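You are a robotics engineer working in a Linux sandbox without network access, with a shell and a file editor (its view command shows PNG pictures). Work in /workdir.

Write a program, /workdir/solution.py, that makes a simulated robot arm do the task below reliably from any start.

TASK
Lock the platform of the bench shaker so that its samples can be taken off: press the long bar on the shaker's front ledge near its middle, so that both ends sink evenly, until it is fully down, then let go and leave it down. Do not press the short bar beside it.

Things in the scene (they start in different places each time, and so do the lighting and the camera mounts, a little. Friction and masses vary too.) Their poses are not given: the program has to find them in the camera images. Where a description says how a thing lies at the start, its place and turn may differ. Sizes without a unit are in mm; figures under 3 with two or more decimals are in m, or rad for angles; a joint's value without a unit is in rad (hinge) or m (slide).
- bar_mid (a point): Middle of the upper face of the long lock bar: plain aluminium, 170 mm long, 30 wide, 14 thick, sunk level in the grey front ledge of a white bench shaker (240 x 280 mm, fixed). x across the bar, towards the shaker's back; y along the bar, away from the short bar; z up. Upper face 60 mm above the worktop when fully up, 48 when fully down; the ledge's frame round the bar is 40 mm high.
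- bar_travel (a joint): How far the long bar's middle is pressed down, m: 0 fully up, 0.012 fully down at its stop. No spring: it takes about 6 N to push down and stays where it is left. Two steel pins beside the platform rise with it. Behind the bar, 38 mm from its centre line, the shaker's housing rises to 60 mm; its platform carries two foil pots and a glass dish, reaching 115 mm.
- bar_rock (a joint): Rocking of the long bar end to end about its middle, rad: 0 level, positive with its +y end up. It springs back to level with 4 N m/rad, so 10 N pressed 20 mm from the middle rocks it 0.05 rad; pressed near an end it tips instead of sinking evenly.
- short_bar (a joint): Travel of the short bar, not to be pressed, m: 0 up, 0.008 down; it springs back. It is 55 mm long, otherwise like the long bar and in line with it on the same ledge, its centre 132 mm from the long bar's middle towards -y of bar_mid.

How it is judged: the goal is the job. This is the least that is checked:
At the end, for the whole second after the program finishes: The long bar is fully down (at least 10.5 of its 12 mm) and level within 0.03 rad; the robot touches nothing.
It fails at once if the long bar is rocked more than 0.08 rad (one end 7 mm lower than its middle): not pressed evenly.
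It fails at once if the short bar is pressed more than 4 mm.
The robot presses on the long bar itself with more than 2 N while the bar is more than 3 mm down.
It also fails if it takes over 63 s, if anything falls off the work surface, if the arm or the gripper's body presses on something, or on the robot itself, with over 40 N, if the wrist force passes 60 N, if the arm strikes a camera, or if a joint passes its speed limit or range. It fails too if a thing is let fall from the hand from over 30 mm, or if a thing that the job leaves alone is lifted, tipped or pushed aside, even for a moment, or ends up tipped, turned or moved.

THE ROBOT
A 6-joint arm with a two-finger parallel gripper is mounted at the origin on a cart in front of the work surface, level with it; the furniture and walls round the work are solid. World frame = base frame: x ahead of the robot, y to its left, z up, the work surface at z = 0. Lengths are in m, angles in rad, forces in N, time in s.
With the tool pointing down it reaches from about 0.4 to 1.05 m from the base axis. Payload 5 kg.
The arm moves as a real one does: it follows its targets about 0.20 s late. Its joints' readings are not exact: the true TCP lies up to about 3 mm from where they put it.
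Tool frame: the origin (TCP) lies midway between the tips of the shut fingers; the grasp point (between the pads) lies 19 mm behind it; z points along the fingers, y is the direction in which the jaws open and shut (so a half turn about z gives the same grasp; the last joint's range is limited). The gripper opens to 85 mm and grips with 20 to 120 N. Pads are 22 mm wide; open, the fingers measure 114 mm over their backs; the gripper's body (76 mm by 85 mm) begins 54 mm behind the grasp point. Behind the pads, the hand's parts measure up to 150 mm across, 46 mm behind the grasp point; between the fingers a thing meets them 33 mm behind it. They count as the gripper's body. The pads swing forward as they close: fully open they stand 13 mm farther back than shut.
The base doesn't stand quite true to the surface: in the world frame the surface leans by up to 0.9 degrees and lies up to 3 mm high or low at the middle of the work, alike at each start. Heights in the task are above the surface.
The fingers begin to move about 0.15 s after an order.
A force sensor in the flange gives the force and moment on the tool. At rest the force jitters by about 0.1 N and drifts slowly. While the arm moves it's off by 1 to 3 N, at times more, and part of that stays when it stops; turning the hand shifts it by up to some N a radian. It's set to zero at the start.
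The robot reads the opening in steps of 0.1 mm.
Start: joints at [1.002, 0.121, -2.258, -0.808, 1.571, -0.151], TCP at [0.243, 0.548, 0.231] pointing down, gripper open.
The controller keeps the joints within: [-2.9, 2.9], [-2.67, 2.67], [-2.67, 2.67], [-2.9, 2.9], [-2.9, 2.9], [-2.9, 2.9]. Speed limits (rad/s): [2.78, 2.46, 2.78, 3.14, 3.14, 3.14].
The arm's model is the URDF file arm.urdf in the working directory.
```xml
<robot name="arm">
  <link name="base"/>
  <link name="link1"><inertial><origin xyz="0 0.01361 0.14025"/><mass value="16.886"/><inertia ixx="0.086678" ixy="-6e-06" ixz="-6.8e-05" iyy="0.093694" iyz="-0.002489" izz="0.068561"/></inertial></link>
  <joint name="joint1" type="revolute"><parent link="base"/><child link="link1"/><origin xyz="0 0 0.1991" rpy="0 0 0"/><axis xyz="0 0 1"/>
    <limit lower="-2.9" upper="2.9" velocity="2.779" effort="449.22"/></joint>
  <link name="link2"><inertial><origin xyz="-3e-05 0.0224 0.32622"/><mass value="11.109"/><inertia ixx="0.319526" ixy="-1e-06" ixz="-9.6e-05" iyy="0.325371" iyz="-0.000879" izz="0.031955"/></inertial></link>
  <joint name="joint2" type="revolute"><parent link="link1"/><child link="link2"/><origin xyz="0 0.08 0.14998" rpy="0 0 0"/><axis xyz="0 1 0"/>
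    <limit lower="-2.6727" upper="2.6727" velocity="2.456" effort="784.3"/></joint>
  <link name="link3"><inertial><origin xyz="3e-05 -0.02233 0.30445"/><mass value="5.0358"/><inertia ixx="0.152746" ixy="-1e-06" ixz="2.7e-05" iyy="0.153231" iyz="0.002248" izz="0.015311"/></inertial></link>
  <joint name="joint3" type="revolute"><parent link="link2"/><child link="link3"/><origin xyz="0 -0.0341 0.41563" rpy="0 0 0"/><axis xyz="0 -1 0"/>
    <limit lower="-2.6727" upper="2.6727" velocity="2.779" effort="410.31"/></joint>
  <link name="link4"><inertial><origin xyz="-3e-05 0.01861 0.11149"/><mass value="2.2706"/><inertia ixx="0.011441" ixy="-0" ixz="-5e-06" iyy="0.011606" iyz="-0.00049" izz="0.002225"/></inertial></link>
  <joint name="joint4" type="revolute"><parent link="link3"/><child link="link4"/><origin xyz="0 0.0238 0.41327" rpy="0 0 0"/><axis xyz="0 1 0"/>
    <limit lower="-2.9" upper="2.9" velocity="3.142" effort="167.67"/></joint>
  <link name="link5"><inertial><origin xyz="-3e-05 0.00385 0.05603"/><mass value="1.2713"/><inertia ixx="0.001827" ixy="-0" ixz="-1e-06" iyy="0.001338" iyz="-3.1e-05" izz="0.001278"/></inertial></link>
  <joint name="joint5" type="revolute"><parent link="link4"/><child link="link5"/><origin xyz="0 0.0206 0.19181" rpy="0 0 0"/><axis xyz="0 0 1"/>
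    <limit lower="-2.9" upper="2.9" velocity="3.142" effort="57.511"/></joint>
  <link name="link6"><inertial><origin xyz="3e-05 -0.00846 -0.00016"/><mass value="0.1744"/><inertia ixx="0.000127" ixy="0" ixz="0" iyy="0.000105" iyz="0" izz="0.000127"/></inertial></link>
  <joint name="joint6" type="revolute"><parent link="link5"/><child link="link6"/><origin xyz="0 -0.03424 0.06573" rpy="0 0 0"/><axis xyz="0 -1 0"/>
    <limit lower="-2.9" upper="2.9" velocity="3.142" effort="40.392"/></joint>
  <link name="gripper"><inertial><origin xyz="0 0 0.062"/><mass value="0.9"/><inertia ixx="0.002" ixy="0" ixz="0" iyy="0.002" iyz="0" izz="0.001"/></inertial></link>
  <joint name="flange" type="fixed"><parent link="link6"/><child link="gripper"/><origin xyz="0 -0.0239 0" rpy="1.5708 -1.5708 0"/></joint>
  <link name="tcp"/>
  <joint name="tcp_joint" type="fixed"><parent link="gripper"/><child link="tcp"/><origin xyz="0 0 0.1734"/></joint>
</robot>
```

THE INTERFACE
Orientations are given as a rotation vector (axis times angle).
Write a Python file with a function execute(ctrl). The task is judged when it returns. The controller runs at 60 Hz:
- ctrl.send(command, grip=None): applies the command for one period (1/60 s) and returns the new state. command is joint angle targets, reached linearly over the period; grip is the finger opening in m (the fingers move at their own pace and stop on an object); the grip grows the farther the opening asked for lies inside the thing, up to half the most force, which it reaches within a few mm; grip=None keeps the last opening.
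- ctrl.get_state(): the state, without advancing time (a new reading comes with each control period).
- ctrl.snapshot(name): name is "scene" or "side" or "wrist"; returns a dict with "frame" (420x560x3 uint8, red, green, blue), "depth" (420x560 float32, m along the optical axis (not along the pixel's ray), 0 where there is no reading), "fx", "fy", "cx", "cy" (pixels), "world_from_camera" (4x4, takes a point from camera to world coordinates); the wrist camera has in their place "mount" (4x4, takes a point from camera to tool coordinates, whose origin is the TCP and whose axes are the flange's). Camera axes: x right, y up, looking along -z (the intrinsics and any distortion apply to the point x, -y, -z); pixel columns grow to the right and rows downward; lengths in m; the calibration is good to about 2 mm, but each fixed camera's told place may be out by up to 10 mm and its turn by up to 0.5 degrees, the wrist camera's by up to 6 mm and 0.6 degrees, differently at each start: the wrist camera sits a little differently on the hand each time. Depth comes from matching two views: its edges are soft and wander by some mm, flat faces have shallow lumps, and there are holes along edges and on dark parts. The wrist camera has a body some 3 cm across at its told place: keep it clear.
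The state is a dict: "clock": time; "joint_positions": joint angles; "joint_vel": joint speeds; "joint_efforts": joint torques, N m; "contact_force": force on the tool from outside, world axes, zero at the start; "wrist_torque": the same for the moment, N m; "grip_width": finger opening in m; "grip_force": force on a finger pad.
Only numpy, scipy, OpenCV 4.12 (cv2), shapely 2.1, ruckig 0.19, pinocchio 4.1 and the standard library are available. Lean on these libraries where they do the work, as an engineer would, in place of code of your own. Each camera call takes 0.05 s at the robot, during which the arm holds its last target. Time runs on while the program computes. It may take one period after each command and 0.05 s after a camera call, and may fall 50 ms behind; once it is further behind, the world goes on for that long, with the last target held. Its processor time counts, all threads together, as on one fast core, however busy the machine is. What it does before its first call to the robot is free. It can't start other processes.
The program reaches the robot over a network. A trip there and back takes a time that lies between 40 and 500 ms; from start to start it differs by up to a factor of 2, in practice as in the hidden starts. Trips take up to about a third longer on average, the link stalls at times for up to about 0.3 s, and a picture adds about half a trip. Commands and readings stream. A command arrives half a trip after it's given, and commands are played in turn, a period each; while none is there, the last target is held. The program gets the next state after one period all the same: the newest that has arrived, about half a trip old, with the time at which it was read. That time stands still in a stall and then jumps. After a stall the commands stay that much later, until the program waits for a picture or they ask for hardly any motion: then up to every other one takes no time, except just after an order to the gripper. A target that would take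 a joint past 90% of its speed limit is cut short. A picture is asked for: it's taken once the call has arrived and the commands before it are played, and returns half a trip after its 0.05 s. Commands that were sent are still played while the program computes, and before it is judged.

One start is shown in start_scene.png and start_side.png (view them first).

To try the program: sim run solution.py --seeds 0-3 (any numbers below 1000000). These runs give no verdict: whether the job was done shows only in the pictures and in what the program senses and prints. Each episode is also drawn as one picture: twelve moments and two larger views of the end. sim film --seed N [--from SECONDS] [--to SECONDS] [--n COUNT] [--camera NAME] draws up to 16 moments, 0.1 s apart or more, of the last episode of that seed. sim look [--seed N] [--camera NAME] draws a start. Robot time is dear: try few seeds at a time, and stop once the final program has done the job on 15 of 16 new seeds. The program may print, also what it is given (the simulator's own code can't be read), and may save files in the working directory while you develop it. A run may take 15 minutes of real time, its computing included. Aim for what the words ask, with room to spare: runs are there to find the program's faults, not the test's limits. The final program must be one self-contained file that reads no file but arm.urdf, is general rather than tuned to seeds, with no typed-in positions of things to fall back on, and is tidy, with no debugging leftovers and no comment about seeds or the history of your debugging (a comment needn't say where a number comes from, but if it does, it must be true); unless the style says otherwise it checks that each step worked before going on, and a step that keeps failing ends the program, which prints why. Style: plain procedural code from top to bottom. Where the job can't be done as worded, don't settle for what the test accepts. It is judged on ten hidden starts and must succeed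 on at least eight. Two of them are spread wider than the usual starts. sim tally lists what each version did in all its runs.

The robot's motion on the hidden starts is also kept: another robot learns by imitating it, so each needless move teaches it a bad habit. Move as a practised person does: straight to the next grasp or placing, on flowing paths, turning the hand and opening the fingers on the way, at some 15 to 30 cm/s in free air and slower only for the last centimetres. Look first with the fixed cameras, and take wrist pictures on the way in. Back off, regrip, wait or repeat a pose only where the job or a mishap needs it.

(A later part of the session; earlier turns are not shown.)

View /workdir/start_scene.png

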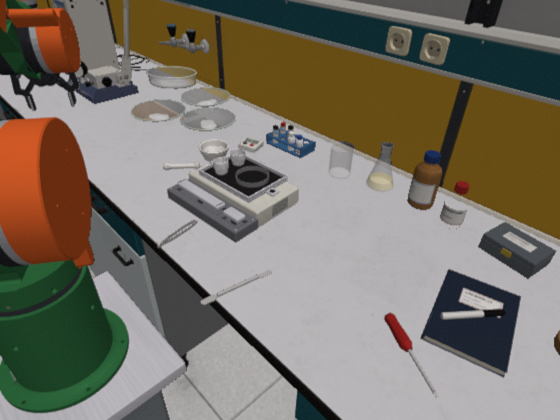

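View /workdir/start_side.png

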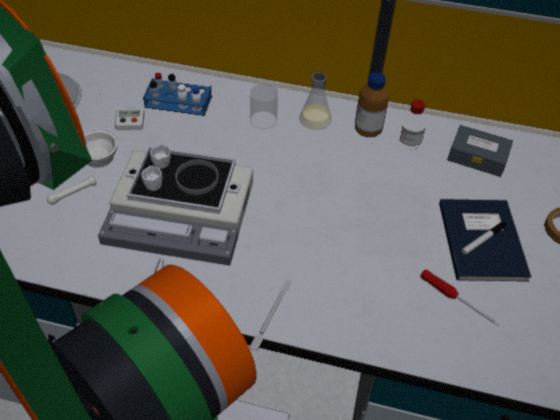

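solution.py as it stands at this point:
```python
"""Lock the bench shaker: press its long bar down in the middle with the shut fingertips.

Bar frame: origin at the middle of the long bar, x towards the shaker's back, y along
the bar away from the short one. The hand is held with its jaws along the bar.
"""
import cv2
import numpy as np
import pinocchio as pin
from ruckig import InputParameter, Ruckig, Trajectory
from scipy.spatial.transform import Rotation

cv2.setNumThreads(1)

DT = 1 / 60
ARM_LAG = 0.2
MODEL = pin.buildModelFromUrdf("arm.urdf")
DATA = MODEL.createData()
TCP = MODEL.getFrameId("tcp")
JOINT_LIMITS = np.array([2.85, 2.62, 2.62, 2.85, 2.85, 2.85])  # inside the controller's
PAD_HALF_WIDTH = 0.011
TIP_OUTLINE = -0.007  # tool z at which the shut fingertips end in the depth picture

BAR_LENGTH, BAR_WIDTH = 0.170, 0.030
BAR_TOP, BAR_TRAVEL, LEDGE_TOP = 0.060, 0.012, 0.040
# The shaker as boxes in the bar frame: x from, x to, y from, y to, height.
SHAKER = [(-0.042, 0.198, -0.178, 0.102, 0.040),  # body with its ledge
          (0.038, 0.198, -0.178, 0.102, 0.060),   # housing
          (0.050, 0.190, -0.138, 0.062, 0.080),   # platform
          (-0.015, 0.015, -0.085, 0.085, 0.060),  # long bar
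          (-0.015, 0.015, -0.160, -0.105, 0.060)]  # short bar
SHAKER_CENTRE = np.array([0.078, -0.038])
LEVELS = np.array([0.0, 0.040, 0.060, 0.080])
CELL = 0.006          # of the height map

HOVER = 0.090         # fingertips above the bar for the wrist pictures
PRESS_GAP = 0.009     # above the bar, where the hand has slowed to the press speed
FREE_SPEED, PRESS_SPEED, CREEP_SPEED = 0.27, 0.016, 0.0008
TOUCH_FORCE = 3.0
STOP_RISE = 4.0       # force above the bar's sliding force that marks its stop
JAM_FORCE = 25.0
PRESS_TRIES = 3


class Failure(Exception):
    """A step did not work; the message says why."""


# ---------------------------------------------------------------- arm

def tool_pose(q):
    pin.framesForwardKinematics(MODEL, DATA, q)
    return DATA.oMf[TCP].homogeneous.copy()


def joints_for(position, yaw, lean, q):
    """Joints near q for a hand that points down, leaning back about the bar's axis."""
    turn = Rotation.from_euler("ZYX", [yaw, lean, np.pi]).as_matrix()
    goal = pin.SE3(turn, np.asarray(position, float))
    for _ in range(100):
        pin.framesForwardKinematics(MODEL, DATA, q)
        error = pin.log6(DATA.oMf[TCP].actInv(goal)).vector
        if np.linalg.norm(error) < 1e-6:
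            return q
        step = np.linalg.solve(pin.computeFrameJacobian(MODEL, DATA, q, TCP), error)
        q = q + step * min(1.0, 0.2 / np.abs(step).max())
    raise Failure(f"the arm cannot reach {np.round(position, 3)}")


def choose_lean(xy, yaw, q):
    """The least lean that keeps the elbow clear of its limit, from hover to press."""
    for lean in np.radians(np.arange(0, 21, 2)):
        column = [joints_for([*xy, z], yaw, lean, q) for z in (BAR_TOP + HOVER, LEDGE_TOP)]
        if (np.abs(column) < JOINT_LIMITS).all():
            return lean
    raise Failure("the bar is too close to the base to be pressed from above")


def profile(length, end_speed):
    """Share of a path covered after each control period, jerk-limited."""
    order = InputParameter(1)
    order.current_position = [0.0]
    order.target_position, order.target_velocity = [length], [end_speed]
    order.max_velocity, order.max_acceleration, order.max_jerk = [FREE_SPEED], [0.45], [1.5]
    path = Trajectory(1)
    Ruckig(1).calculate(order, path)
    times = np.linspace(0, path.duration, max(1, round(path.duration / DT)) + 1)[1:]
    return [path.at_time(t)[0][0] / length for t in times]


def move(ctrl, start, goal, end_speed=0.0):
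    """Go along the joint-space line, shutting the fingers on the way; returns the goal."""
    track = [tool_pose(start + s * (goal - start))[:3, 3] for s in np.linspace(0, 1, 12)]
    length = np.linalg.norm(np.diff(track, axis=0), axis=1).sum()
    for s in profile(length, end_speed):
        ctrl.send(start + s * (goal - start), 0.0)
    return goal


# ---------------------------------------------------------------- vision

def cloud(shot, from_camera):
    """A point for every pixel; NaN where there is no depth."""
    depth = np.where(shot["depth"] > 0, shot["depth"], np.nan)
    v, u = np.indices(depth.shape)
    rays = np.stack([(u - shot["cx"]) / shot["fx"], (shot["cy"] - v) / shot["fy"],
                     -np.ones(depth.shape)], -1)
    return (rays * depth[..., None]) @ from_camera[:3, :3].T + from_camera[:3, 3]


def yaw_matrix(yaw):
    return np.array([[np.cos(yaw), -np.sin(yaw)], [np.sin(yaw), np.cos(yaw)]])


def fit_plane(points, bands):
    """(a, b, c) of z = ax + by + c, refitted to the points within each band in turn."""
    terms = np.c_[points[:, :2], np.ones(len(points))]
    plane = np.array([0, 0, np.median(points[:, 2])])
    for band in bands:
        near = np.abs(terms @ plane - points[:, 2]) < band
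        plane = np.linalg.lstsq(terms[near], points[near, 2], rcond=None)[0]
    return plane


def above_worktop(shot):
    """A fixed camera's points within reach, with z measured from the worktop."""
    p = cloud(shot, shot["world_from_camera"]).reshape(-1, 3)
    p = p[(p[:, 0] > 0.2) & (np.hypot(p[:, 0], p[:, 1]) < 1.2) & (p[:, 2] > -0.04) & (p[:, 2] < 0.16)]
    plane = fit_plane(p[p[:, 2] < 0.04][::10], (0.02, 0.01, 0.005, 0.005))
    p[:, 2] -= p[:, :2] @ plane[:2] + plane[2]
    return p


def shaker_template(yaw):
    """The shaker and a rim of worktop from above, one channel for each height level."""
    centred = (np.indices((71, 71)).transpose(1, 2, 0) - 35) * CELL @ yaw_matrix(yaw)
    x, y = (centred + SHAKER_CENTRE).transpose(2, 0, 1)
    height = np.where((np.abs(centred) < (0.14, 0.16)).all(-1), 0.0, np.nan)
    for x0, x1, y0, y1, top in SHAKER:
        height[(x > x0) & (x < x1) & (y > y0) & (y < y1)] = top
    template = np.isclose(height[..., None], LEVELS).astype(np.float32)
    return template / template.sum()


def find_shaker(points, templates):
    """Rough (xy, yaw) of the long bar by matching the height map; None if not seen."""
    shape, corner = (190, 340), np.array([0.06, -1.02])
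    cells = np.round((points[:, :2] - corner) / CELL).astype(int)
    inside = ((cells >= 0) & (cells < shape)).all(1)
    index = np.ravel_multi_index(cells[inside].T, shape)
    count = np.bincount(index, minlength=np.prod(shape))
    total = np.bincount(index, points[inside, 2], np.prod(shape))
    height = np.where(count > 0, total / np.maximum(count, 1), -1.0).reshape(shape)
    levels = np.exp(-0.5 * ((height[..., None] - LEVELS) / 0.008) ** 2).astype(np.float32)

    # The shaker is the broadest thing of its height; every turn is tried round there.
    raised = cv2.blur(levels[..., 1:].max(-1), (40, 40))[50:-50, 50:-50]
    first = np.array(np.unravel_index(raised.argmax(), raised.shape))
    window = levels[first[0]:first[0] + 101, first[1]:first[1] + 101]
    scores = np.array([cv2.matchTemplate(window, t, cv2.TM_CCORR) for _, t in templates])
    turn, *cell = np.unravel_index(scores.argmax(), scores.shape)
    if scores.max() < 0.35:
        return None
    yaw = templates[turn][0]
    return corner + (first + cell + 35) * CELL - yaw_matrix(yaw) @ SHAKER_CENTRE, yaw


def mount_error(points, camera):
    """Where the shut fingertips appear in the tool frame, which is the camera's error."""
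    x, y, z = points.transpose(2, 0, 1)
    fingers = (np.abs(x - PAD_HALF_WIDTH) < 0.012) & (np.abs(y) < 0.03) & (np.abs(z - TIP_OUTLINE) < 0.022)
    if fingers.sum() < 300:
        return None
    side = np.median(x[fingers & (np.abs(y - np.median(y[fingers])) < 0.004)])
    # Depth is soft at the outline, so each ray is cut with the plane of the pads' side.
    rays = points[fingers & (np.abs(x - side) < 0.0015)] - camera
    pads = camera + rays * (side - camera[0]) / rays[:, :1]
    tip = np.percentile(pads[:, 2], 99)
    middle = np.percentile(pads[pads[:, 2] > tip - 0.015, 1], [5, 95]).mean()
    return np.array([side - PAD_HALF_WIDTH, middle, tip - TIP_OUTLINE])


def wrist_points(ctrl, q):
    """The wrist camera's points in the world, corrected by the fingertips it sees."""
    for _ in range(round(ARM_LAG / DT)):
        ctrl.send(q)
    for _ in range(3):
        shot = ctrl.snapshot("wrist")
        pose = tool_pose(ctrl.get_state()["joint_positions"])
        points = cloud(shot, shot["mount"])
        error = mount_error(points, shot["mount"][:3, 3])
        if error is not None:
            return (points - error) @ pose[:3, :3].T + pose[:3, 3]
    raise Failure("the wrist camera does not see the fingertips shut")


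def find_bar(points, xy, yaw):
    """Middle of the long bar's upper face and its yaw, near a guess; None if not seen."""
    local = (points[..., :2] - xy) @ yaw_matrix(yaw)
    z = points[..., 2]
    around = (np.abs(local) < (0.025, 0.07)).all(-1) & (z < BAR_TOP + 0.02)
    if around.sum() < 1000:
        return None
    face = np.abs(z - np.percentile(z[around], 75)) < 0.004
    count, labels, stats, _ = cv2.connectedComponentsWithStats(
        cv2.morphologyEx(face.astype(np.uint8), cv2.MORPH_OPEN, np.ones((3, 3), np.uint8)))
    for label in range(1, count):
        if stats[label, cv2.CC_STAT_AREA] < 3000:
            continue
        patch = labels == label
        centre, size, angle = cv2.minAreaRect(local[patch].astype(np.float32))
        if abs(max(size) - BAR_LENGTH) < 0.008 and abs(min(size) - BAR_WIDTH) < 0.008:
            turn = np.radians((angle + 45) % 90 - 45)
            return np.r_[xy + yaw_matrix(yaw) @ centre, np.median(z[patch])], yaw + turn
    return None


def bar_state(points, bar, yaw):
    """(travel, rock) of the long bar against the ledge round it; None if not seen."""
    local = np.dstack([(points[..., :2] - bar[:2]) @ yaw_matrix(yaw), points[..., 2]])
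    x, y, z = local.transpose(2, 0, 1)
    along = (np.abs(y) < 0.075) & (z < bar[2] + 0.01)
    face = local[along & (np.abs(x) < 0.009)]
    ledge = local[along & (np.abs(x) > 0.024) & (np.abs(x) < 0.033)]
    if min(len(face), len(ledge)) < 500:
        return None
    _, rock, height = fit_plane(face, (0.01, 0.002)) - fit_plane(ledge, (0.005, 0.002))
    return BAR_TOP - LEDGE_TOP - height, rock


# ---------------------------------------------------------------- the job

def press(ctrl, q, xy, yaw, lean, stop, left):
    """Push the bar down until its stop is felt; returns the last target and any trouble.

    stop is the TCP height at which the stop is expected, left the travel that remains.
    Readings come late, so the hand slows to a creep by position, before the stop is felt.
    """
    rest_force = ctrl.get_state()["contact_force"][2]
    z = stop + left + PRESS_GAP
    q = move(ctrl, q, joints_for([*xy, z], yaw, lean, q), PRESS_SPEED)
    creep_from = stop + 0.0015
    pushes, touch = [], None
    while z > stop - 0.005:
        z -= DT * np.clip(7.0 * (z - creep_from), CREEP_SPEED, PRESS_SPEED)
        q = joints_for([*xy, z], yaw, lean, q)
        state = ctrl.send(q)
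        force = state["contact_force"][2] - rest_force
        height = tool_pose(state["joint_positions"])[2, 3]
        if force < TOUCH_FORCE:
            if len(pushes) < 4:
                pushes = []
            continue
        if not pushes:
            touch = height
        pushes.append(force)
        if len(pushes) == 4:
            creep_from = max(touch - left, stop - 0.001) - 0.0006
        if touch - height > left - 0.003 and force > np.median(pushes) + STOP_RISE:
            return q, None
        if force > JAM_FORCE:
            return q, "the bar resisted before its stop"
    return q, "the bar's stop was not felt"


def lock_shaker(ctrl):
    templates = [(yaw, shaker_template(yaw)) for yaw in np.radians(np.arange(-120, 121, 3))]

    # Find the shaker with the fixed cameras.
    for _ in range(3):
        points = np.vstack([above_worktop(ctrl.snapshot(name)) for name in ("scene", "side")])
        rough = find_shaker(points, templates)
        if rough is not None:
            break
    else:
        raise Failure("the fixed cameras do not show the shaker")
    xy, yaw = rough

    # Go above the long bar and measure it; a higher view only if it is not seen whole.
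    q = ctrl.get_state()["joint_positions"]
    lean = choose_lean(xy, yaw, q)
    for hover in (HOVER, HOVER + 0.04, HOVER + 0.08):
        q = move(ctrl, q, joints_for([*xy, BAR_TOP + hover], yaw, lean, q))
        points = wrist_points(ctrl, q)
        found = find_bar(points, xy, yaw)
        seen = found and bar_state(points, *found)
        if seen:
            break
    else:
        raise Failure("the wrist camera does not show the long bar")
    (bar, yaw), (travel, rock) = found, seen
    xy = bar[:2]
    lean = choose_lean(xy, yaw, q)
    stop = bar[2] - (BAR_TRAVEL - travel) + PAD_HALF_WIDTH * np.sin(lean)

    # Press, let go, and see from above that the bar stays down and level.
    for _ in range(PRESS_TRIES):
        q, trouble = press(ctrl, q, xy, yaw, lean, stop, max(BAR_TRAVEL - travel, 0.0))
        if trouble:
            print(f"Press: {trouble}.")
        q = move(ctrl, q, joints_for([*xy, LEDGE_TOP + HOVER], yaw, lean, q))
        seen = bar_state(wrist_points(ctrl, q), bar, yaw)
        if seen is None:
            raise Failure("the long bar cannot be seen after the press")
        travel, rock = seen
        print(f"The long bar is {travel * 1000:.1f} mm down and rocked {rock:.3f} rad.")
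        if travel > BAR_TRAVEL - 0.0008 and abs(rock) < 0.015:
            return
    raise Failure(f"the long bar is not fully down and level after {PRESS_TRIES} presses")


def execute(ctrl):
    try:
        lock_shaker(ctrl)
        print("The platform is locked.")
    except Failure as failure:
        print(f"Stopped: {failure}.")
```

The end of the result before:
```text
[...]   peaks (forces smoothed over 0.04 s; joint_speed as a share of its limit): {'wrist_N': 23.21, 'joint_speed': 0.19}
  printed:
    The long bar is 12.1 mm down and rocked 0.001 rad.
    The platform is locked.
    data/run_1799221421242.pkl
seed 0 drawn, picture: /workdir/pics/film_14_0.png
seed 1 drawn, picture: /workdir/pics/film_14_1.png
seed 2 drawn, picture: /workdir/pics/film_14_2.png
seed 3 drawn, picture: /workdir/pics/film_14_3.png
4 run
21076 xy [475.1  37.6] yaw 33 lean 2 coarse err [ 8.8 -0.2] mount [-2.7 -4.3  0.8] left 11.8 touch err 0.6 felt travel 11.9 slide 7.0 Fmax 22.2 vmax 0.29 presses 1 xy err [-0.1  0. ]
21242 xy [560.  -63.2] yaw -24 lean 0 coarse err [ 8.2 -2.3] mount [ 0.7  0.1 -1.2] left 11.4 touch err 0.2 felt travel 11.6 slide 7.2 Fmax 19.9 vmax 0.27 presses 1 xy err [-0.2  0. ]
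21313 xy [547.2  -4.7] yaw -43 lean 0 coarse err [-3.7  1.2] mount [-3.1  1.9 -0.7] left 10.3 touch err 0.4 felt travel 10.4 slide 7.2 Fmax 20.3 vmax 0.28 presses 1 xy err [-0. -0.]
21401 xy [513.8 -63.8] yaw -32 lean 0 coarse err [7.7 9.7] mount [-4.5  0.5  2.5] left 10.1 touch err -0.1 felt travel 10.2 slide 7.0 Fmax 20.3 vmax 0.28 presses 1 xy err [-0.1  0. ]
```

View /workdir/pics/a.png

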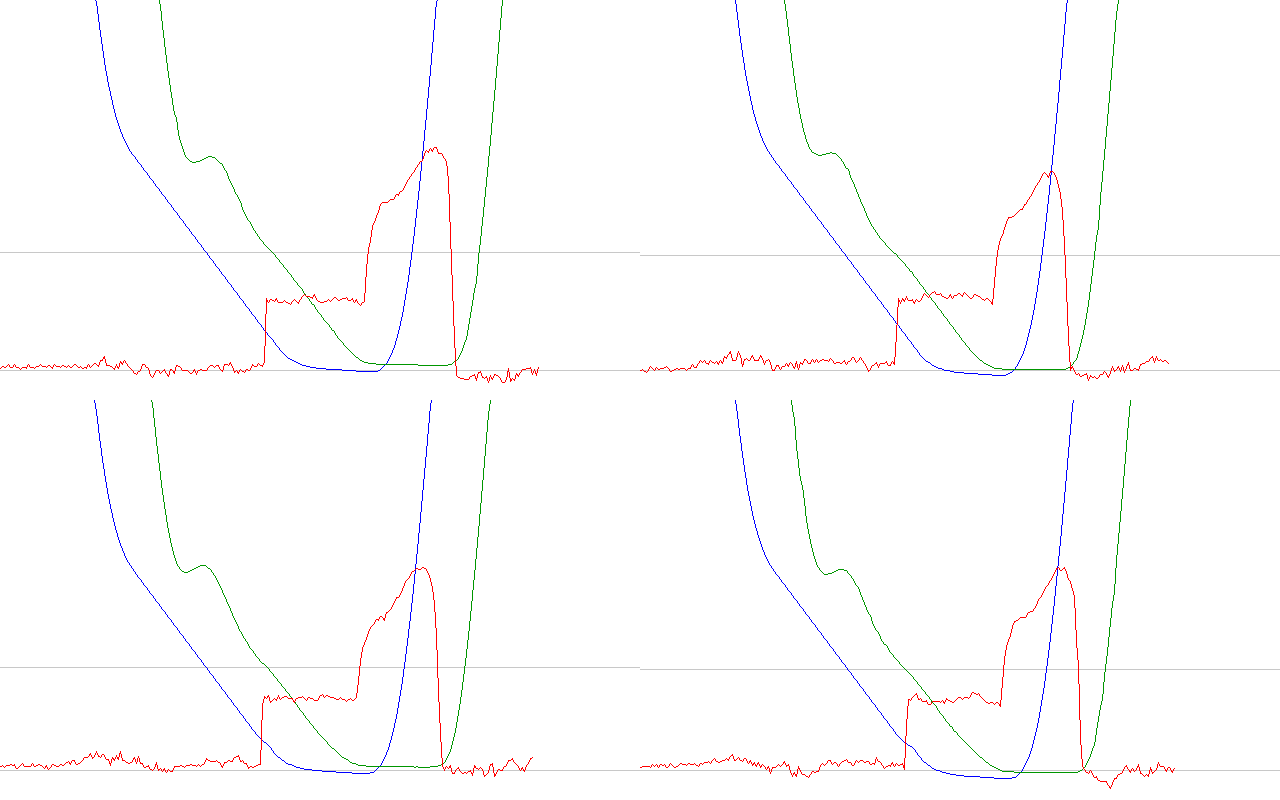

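```bash
cd /workdir; python3 - <<'E'
s=open('solution.py').read()
s=s.replace("        if force < TOUCH_FORCE:\n            if len(pushes) < 4:\n","        if force < TOUCH_FORCE or height > stop + left + 0.004:\n            if len(pushes) < 4:  # fewer readings in a row are noise\n")
s=s.replace("stop - 0.001) - 0.0006","stop - 0.001) - 0.0003")
open('solution.py','w').write(s)
E
cat solution.py dev/wrap.py | sed 's/np.arange(0, 21, 2)/np.arange(20, 21, 2)/' > dev/lean.py; sim run dev/lean.py --seeds 6; python3 dev/an.py 1; sim film --seed 6 --from 6 --to 11 --n 12 --camera scene
```

```text
seed 6: ran (12.27 s, 0.21 s of it while the program computed)
  peaks (forces smoothed over 0.04 s; joint_speed as a share of its limit): {'wrist_N': 18.92, 'joint_speed': 0.18}
  printed:
    The long bar is 12.0 mm down and rocked 0.001 rad.
    The platform is locked.
    data/run_1799221460541.pkl
seed 6 drawn, picture: /workdir/pics/film_15_6.png
1 run
60541 xy [457.5 -68.2] yaw -14 lean 20 coarse err [11.  11.1] mount [-0.1  1.5 -3.6] left 11.7 touch err -0.8 felt travel 12.3 slide 6.9 Fmax 18.0 vmax 0.29 presses 1 xy err [ 0.1 -0. ]
picture: /workdir/pics/part_0_6.png
```

View /workdir/pics/part_0_6.png

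View /workdir/pics/film_15_6.png

```bash
cd /workdir; cat > dev/t6.py <<'E'
import sys,glob,pickle;sys.path.insert(0,'.')
from solution import *
T=[(y,shaker_template(y)) for y in np.radians(np.arange(-120,121,3))]
rng=np.random.default_rng(0)
for f in sorted(glob.glob('data/run*')):
    R=pickle.load(open(f,'rb'));_,(bar,yaw)=R['bar'][0]
    w,st=[(s,st) for n,s,st in R['shots'] if n=='wrist'][0];P=cloud(w,w['mount']);P=P-mount_error(P,w['mount'][:3,3]);M=tool_pose(st['joint_positions']);P=P@M[:3,:3].T+M[:3,3]
    L=(P[...,:2]-bar[:2])@yaw_matrix(yaw);m=(P[...,2]>.095)&(P[...,2]<.13)&(L[...,0]>.045)&(abs(L[...,1])<.1)
    print('pot front',np.percentile(L[m][:,0],.5),'top',np.percentile(P[m][:,2],99))
    # robustness of the wrist fit to a bad guess
    e=[]
    for k in range(30):
        r=find_bar(P,bar[:2]+rng.uniform(-.02,.02,2),yaw+rng.uniform(-.12,.12));e.append(np.nan if r is None else np.linalg.norm(r[0]-bar)*1e3)
    print(' bad guess: misses',np.isnan(e).sum(),'max err',np.nanmax(e))
    # a single fixed camera, and the whole scene turned
    for n,s,_ in R['shots'][:2]:
        p=above_worktop(s);r=find_shaker(p,T);print(' ',n,np.round((r[0]-bar[:2])*1e3),round(np.degrees(r[1]-yaw),1))
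    p=np.vstack([above_worktop(s) for n,s,_ in R['shots'][:2]]);l=(p[:,:2]-bar[:2])@yaw_matrix(yaw)-SHAKER_CENTRE
    print('  shaker removed:',find_shaker(p[~(abs(l)<.17).all(1)],T))
E
python3 dev/t6.py
```

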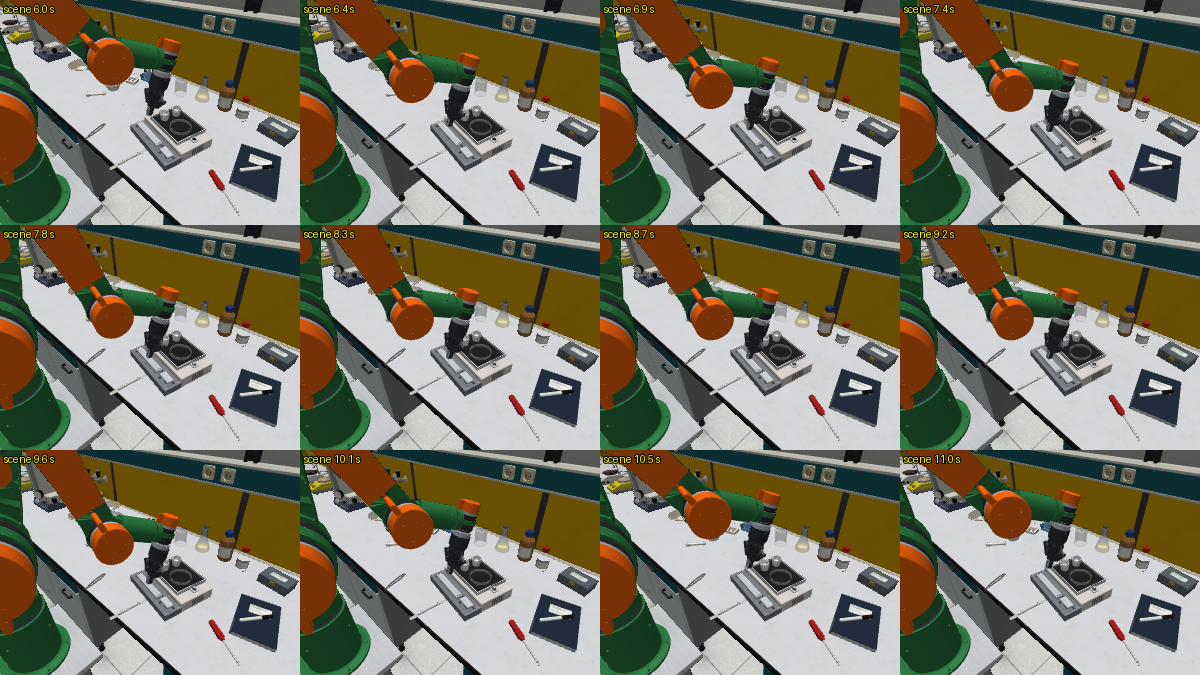

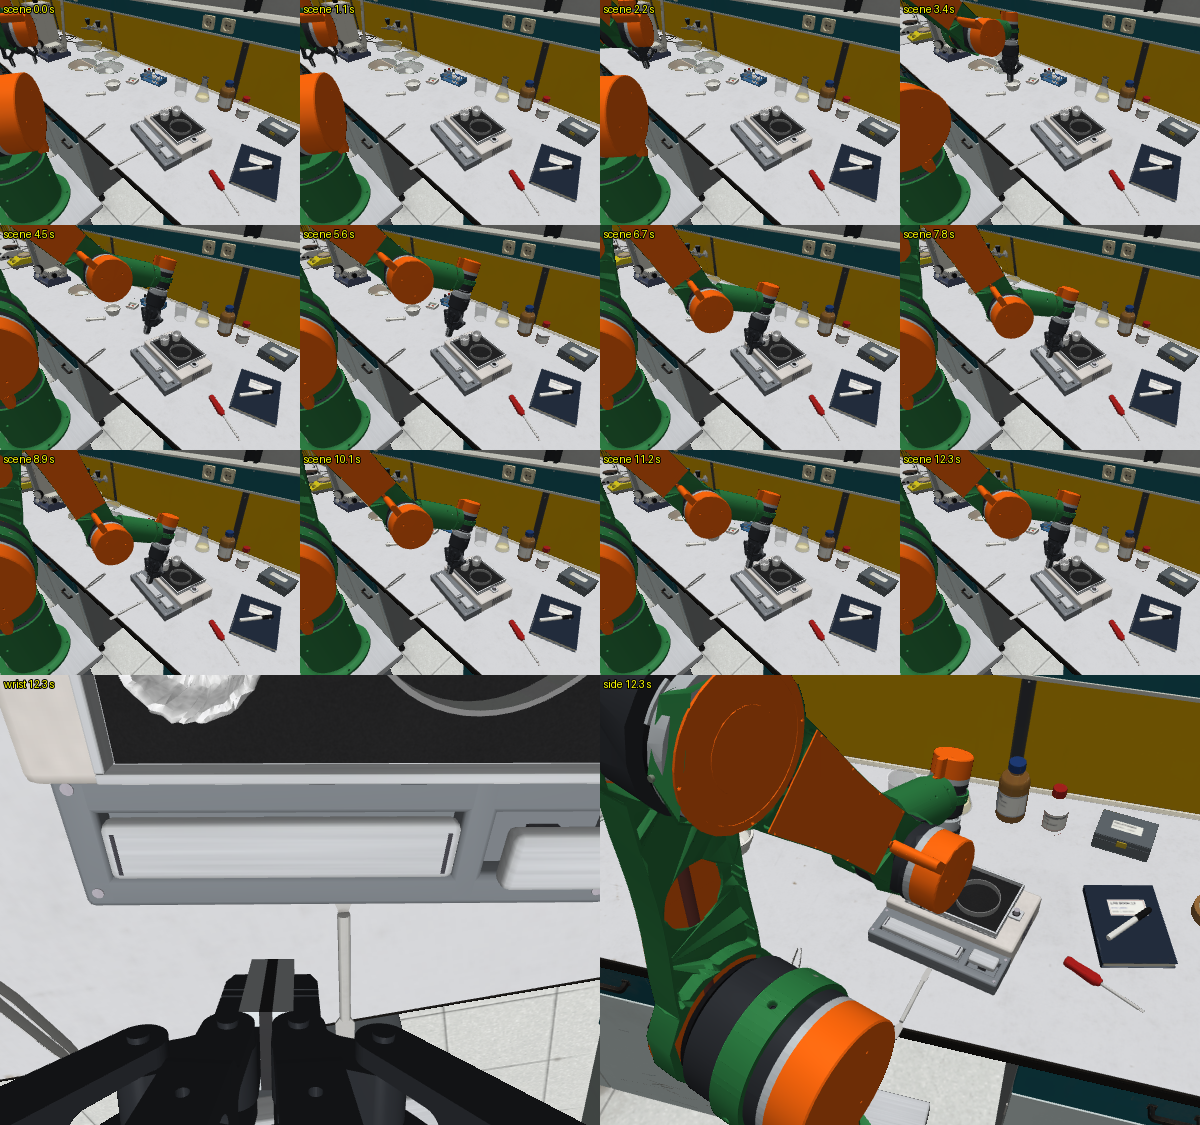

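```text
pot front 0.0689515651675464 top 0.10971012945220197
 bad guess: misses 0 max err 0.12275537303943737
  scene [9. 6.] 0.5
  side [ 9. -6.] 0.5
  shaker removed: None
pot front 0.06798218346958317 top 0.109627954403211
 bad guess: misses 0 max err 0.3878440672089919
  scene [8. 4.] -0.3
  side [14. -2.] -0.3
  shaker removed: None
pot front 0.07397848972061924 top 0.10937990662677499
 bad guess: misses 0 max err 0.3524809971911848
  scene [-4. -5.] 1.4
  side [-4.  1.] 1.4
  shaker removed: None
pot front 0.0726904404892741 top 0.10943236552636235
 bad guess: misses 0 max err 0.11607685503161257
  scene [ 2. 10.] 1.7
  side [14. 16.] 1.7
  shaker removed: None
pot front 0.07470787283038484 top 0.1073717025826664
 bad guess: misses 0 max err 0.23194034516733722
  scene [8. 8.] 1.8
  side [11.  5.] -1.2
  shaker removed: None
```

```bash
cd /workdir; sed -i 's/(bar, yaw), (travel, rock) = found, seen/(bar, yaw), (travel, _) = found, seen/; s/count, labels, stats, _ = /count, labels, stats, _ = /' solution.py; sed -n 1,50p solution.py; sim run solution.py --seeds 100-107 | grep -v drawn
```

```text
"""Lock the bench shaker: press its long bar down in the middle with the shut fingertips.

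Bar frame: origin at the middle of the long bar, x towards the shaker's back, y along
the bar away from the short one. The hand is held with its jaws along the bar.
"""
import cv2
import numpy as np
import pinocchio as pin
from ruckig import InputParameter, Ruckig, Trajectory
from scipy.spatial.transform import Rotation

cv2.setNumThreads(1)

DT = 1 / 60
ARM_LAG = 0.2
MODEL = pin.buildModelFromUrdf("arm.urdf")
DATA = MODEL.createData()
TCP = MODEL.getFrameId("tcp")
JOINT_LIMITS = np.array([2.85, 2.62, 2.62, 2.85, 2.85, 2.85])  # inside the controller's
PAD_HALF_WIDTH = 0.011
TIP_OUTLINE = -0.007  # tool z at which the shut fingertips end in the depth picture

BAR_LENGTH, BAR_WIDTH = 0.170, 0.030
BAR_TOP, BAR_TRAVEL, LEDGE_TOP = 0.060, 0.012, 0.040
# The shaker as boxes in the bar frame: x from, x to, y from, y to, height.
SHAKER = [(-0.042, 0.198, -0.178, 0.102, 0.040),  # body with its ledge
          (0.038, 0.198, -0.178, 0.102, 0.060),   # housing
          (0.050, 0.190, -0.138, 0.062, 0.080),   # platform
          (-0.015, 0.015, -0.085, 0.085, 0.060),  # long bar
          (-0.015, 0.015, -0.160, -0.105, 0.060)]  # short bar
SHAKER_CENTRE = np.array([0.078, -0.038])
LEVELS = np.array([0.0, 0.040, 0.060, 0.080])
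CELL = 0.006          # of the height map

HOVER = 0.090         # fingertips above the bar for the wrist pictures
PRESS_GAP = 0.009     # above the bar, where the hand has slowed to the press speed
FREE_SPEED, PRESS_SPEED, CREEP_SPEED = 0.27, 0.016, 0.0008
TOUCH_FORCE = 3.0
STOP_RISE = 4.0       # force above the bar's sliding force that marks its stop
JAM_FORCE = 25.0
PRESS_TRIES = 3


class Failure(Exception):
    """A step did not work; the message says why."""


# ---------------------------------------------------------------- arm

def tool_pose(q):
seed 100: ran (11.07 s, 0.18 s of it while the program computed)
  peaks (forces smoothed over 0.04 s; joint_speed as a share of its limit): {'wrist_N': 19.89, 'joint_speed': 0.17}
  printed:
    The long bar is 12.1 mm down and rocked -0.000 rad.
    The platform is locked.
seed 101: ran (11.97 s, 0.17 s of it while the program computed)
  peaks (forces smoothed over 0.04 s; joint_speed as a share of its limit): {'wrist_N': 21.57, 'joint_speed': 0.19}
  printed:
    The long bar is 12.0 mm down and rocked -0.001 rad.
    The platform is locked.
seed 102: ran (10.86 s, 0.17 s of it while the program computed)
  peaks (forces smoothed over 0.04 s; joint_speed as a share of its limit): {'wrist_N': 18.58, 'joint_speed': 0.22}
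  printed:
    The long bar is 12.0 mm down and rocked -0.000 rad.
    The platform is locked.
seed 103: ran (12.17 s, 0.18 s of it while the program computed)
  peaks (forces smoothed over 0.04 s; joint_speed as a share of its limit): {'wrist_N': 19.72, 'joint_speed': 0.26}
  printed:
    The long bar is 12.1 mm down and rocked -0.000 rad.
    The platform is locked.
seed 104: ran (11.12 s, 0.17 s of it while the program computed)
  peaks (forces smoothed over 0.04 s; joint_speed as a share of its limit): {'wrist_N': 21.2, 'joint_speed': 0.18}
  printed:
    The long bar is 12.1 mm down and rocked 0.000 rad.
    The platform is locked.
seed 105: ran (11.55 s, 0.17 s of it while the program computed)
  peaks (forces smoothed over 0.04 s; joint_speed as a share of its limit): {'wrist_N': 24.33, 'joint_speed': 0.22}
  printed:
    The long bar is 12.0 mm down and rocked -0.000 rad.
    The platform is locked.
seed 106: ran (12.33 s, 0.17 s of it while the program computed)
  peaks (forces smoothed over 0.04 s; joint_speed as a share of its limit): {'wrist_N': 22.46, 'joint_speed': 0.17}
  printed:
    The long bar is 12.1 mm down and rocked 0.001 rad.
    The platform is locked.
seed 107: ran (12.45 s, 0.17 s of it while the program computed)
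  peaks (forces smoothed over 0.04 s; joint_speed as a share of its limit): {'wrist_N': 20.58, 'joint_speed': 0.26}
  printed:
    The long bar is 12.0 mm down and rocked 0.002 rad.
    The platform is locked.
8 run
```

```bash
cd /workdir; sim run solution.py --seeds 108-115 | grep -v drawn; sim tally; python3 - <<'E'
import cv2,glob,numpy as np
ims=[cv2.resize(cv2.imread(sorted(glob.glob(f'pics/film_*_{s}.png'))[-1])[675:],None,fx=.8,fy=.8,interpolation=cv2.INTER_AREA) for s in range(100,116)]
for k in(0,1):cv2.imwrite(f'pics/end{k}.png',np.vstack([np.hstack(ims[i:i+2]) for i in range(8*k,8*k+8,2)]))
E
```

View /workdir/pics/end0.png

View /workdir/pics/end1.png

```text
seed 108: ran (11.4 s, 0.17 s of it while the program computed)
  peaks (forces smoothed over 0.04 s; joint_speed as a share of its limit): {'wrist_N': 20.52, 'joint_speed': 0.17}
  printed:
    The long bar is 12.0 mm down and rocked 0.000 rad.
    The platform is locked.
seed 109: ran (11.32 s, 0.17 s of it while the program computed)
  peaks (forces smoothed over 0.04 s; joint_speed as a share of its limit): {'wrist_N': 21.88, 'joint_speed': 0.19}
  printed:
    The long bar is 12.1 mm down and rocked -0.000 rad.
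    The platform is locked.
seed 110: ran (12.11 s, 0.17 s of it while the program computed)
  peaks (forces smoothed over 0.04 s; joint_speed as a share of its limit): {'wrist_N': 20.79, 'joint_speed': 0.2}
  printed:
    The long bar is 12.1 mm down and rocked -0.001 rad.
    The platform is locked.
seed 111: ran (13.01 s, 0.17 s of it while the program computed)
  peaks (forces smoothed over 0.04 s; joint_speed as a share of its limit): {'wrist_N': 21.74, 'joint_speed': 0.18}
  printed:
    The long bar is 12.0 mm down and rocked 0.001 rad.
    The platform is locked.
seed 112: ran (11.3 s, 0.18 s of it while the program computed)
  peaks (forces smoothed over 0.04 s; joint_speed as a share of its limit): {'wrist_N': 19.44, 'joint_speed': 0.26}
  printed:
    The long bar is 12.0 mm down and rocked -0.000 rad.
    The platform is locked.
seed 113: ran (11.67 s, 0.17 s of it while the program computed)
  peaks (forces smoothed over 0.04 s; joint_speed as a share of its limit): {'wrist_N': 19.69, 'joint_speed': 0.22}
  printed:
    The long bar is 12.0 mm down and rocked -0.000 rad.
    The platform is locked.
seed 114: ran (11.33 s, 0.17 s of it while the program computed)
  peaks (forces smoothed over 0.04 s; joint_speed as a share of its limit): {'wrist_N': 18.8, 'joint_speed': 0.24}
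  printed:
    The long bar is 12.0 mm down and rocked 0.000 rad.
    The platform is locked.
seed 115: ran (12.12 s, 0.17 s of it while the program computed)
  peaks (forces smoothed over 0.04 s; joint_speed as a share of its limit): {'wrist_N': 22.08, 'joint_speed': 0.2}
  printed:
    The long bar is 12.1 mm down and rocked -0.001 rad.
    The platform is locked.
8 run
version 1, dev/cap.py: 4 runs, on seeds 0-3; peak wrist force 0 N, highest fall 0 mm, largest shift of a thing to be left alone 0 mm
version 2, dev/p1.py: 3 runs, on seeds 4-6; peak wrist force 0 N, highest fall 0 mm, largest shift of a thing to be left alone 0 mm
version 3, dev/p2.py: 3 runs, on seeds 4-6; peak wrist force 38 N, highest fall 0 mm, largest shift of a thing to be left alone 0 mm
version 4, dev/logged.py: 4 runs, on seeds 0-3; peak wrist force 24 N, highest fall 0 mm, largest shift of a thing to be left alone 0 mm
version 5, dev/lean.py: 1 runs, on seeds 6; peak wrist force 19 N, highest fall 0 mm, largest shift of a thing to be left alone 0 mm
version 6, solution.py as it stands: 16 runs, on seeds 100-115; peak wrist force 24 N, highest fall 0 mm, largest shift of a thing to be left alone 0 mm
```

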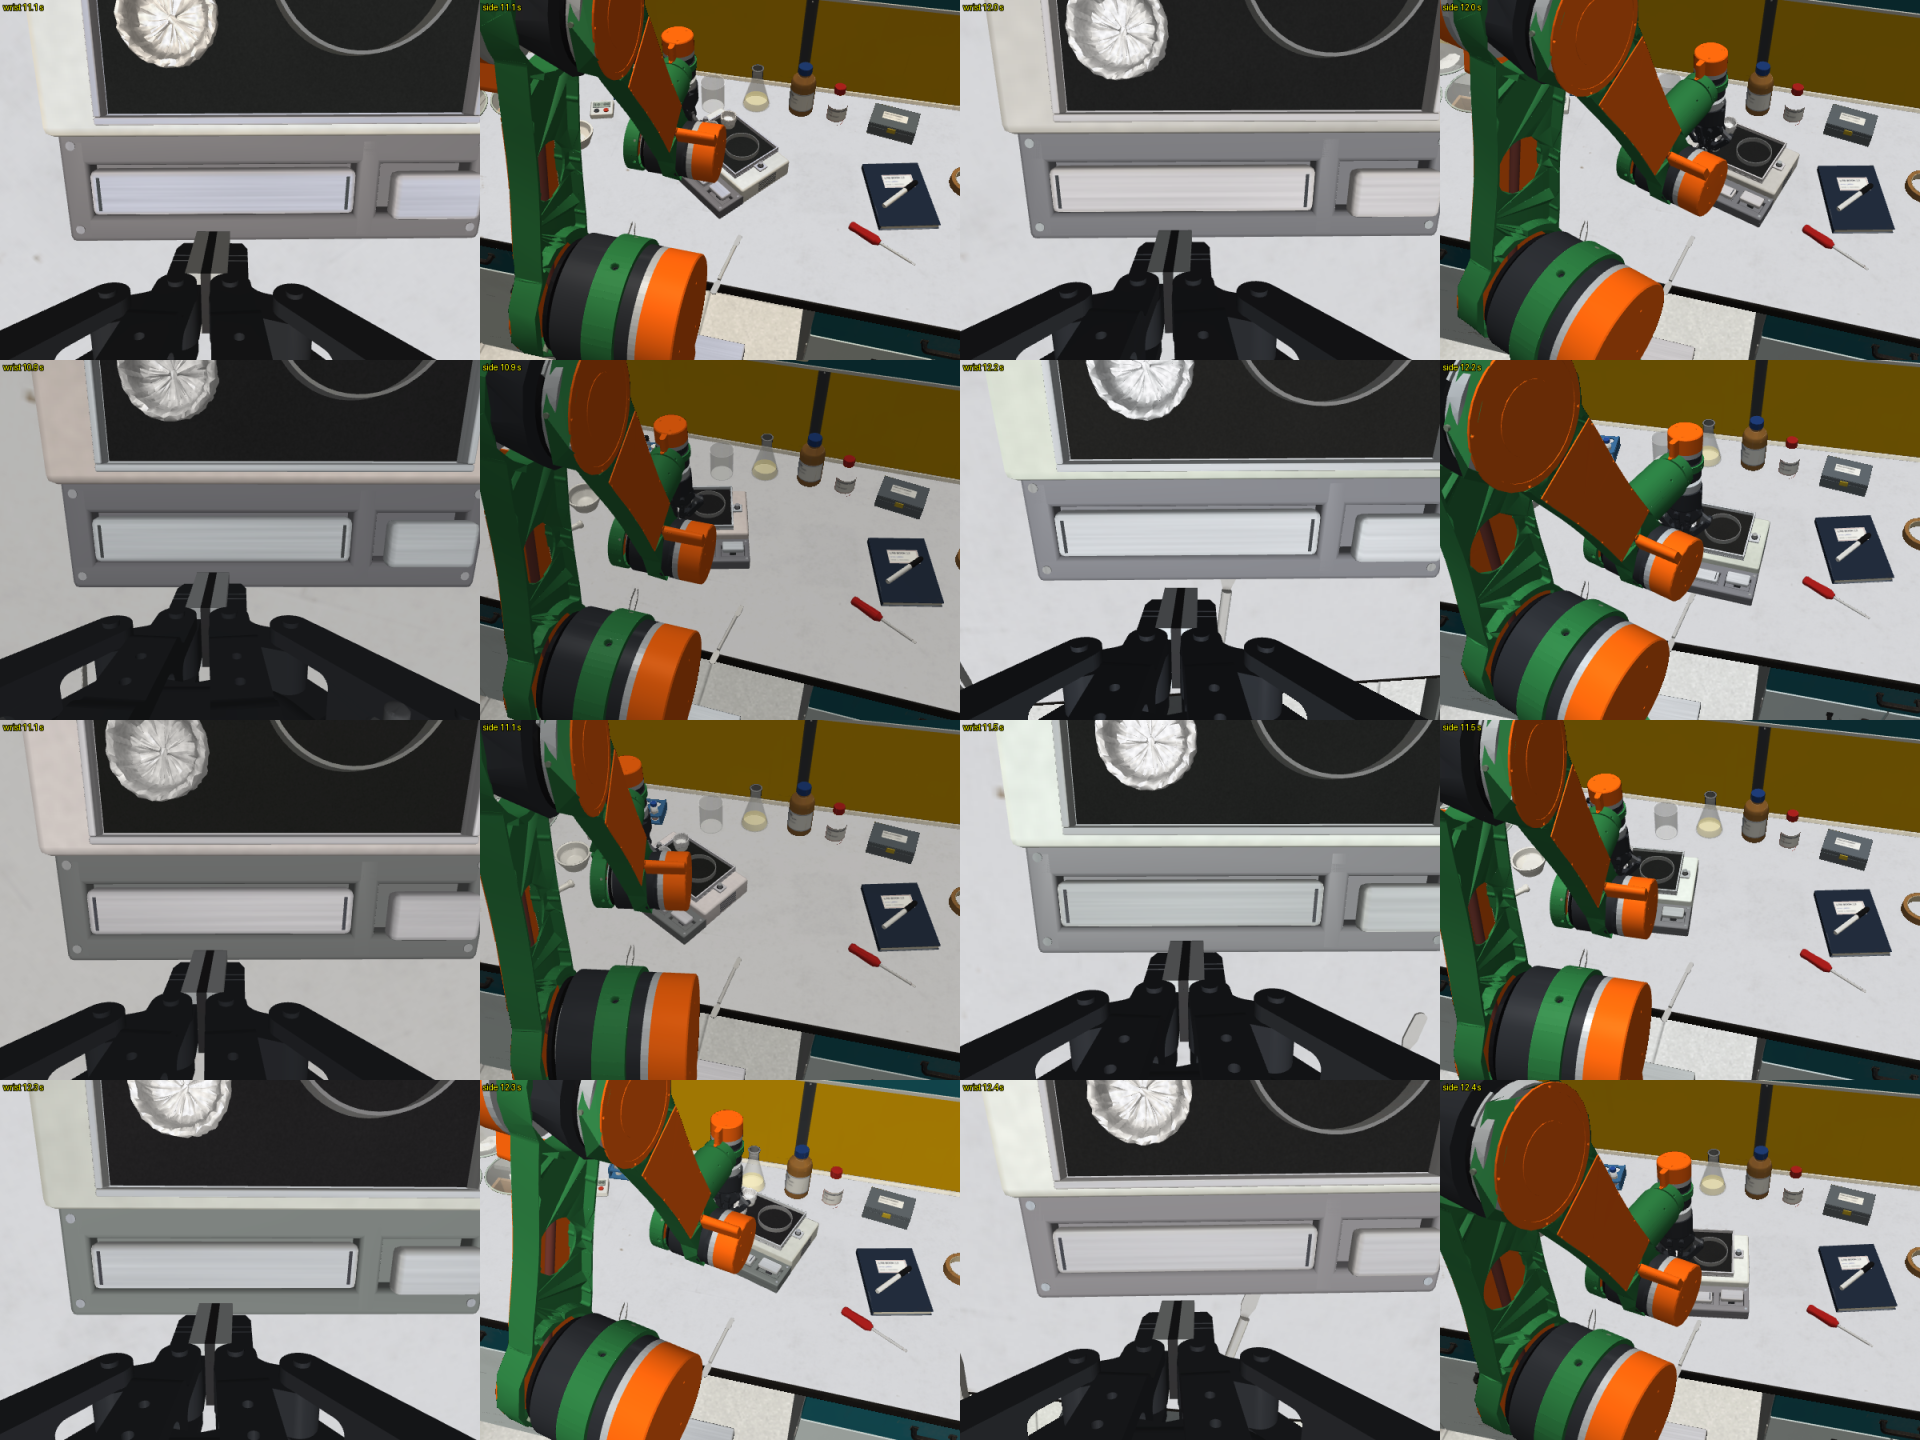

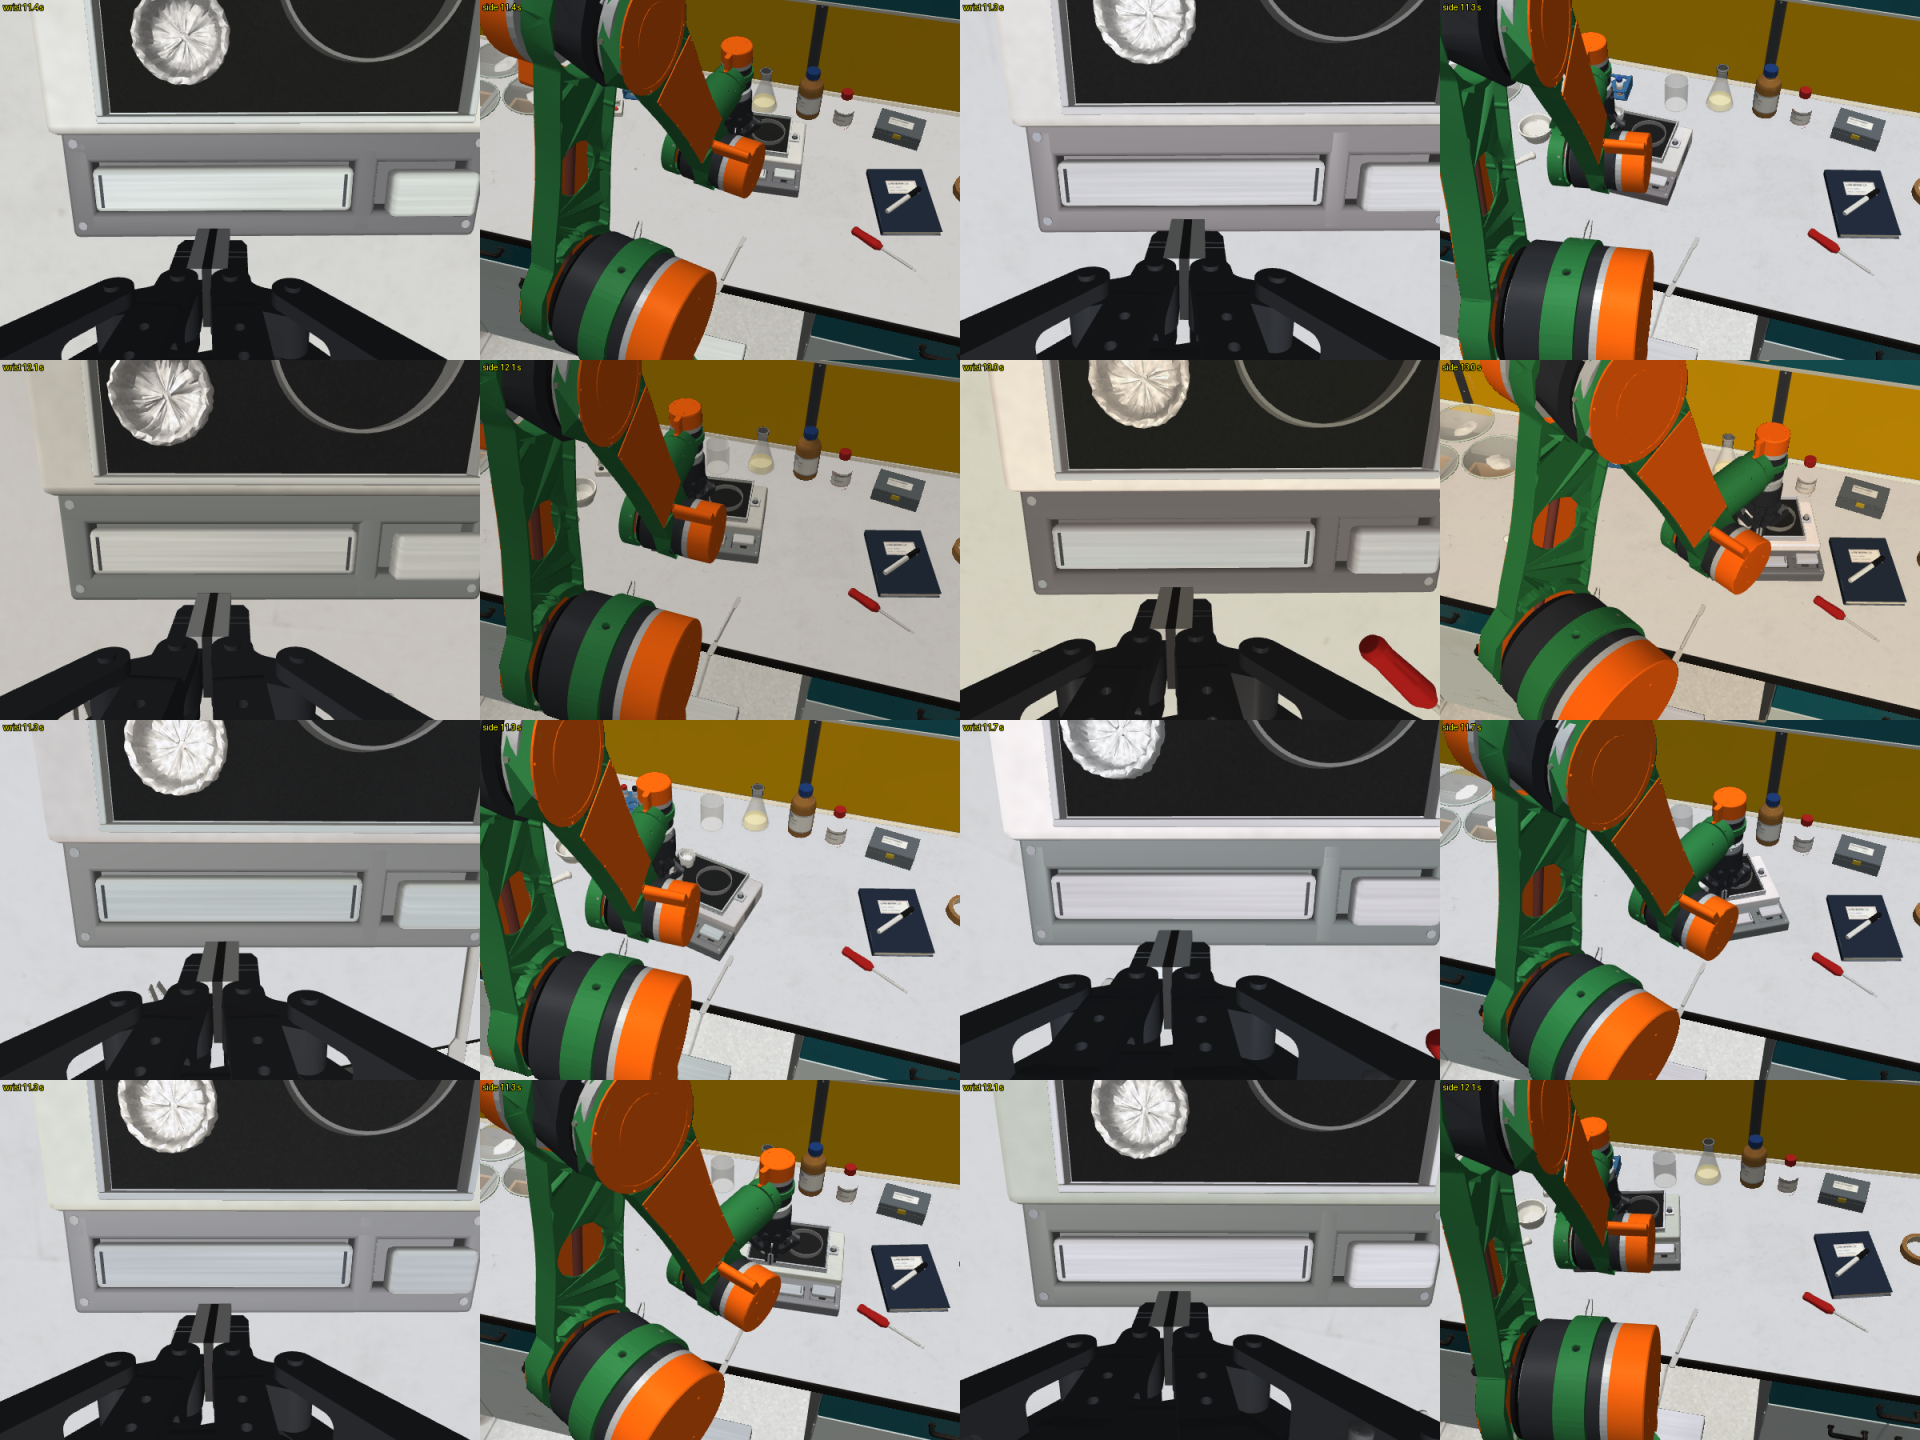

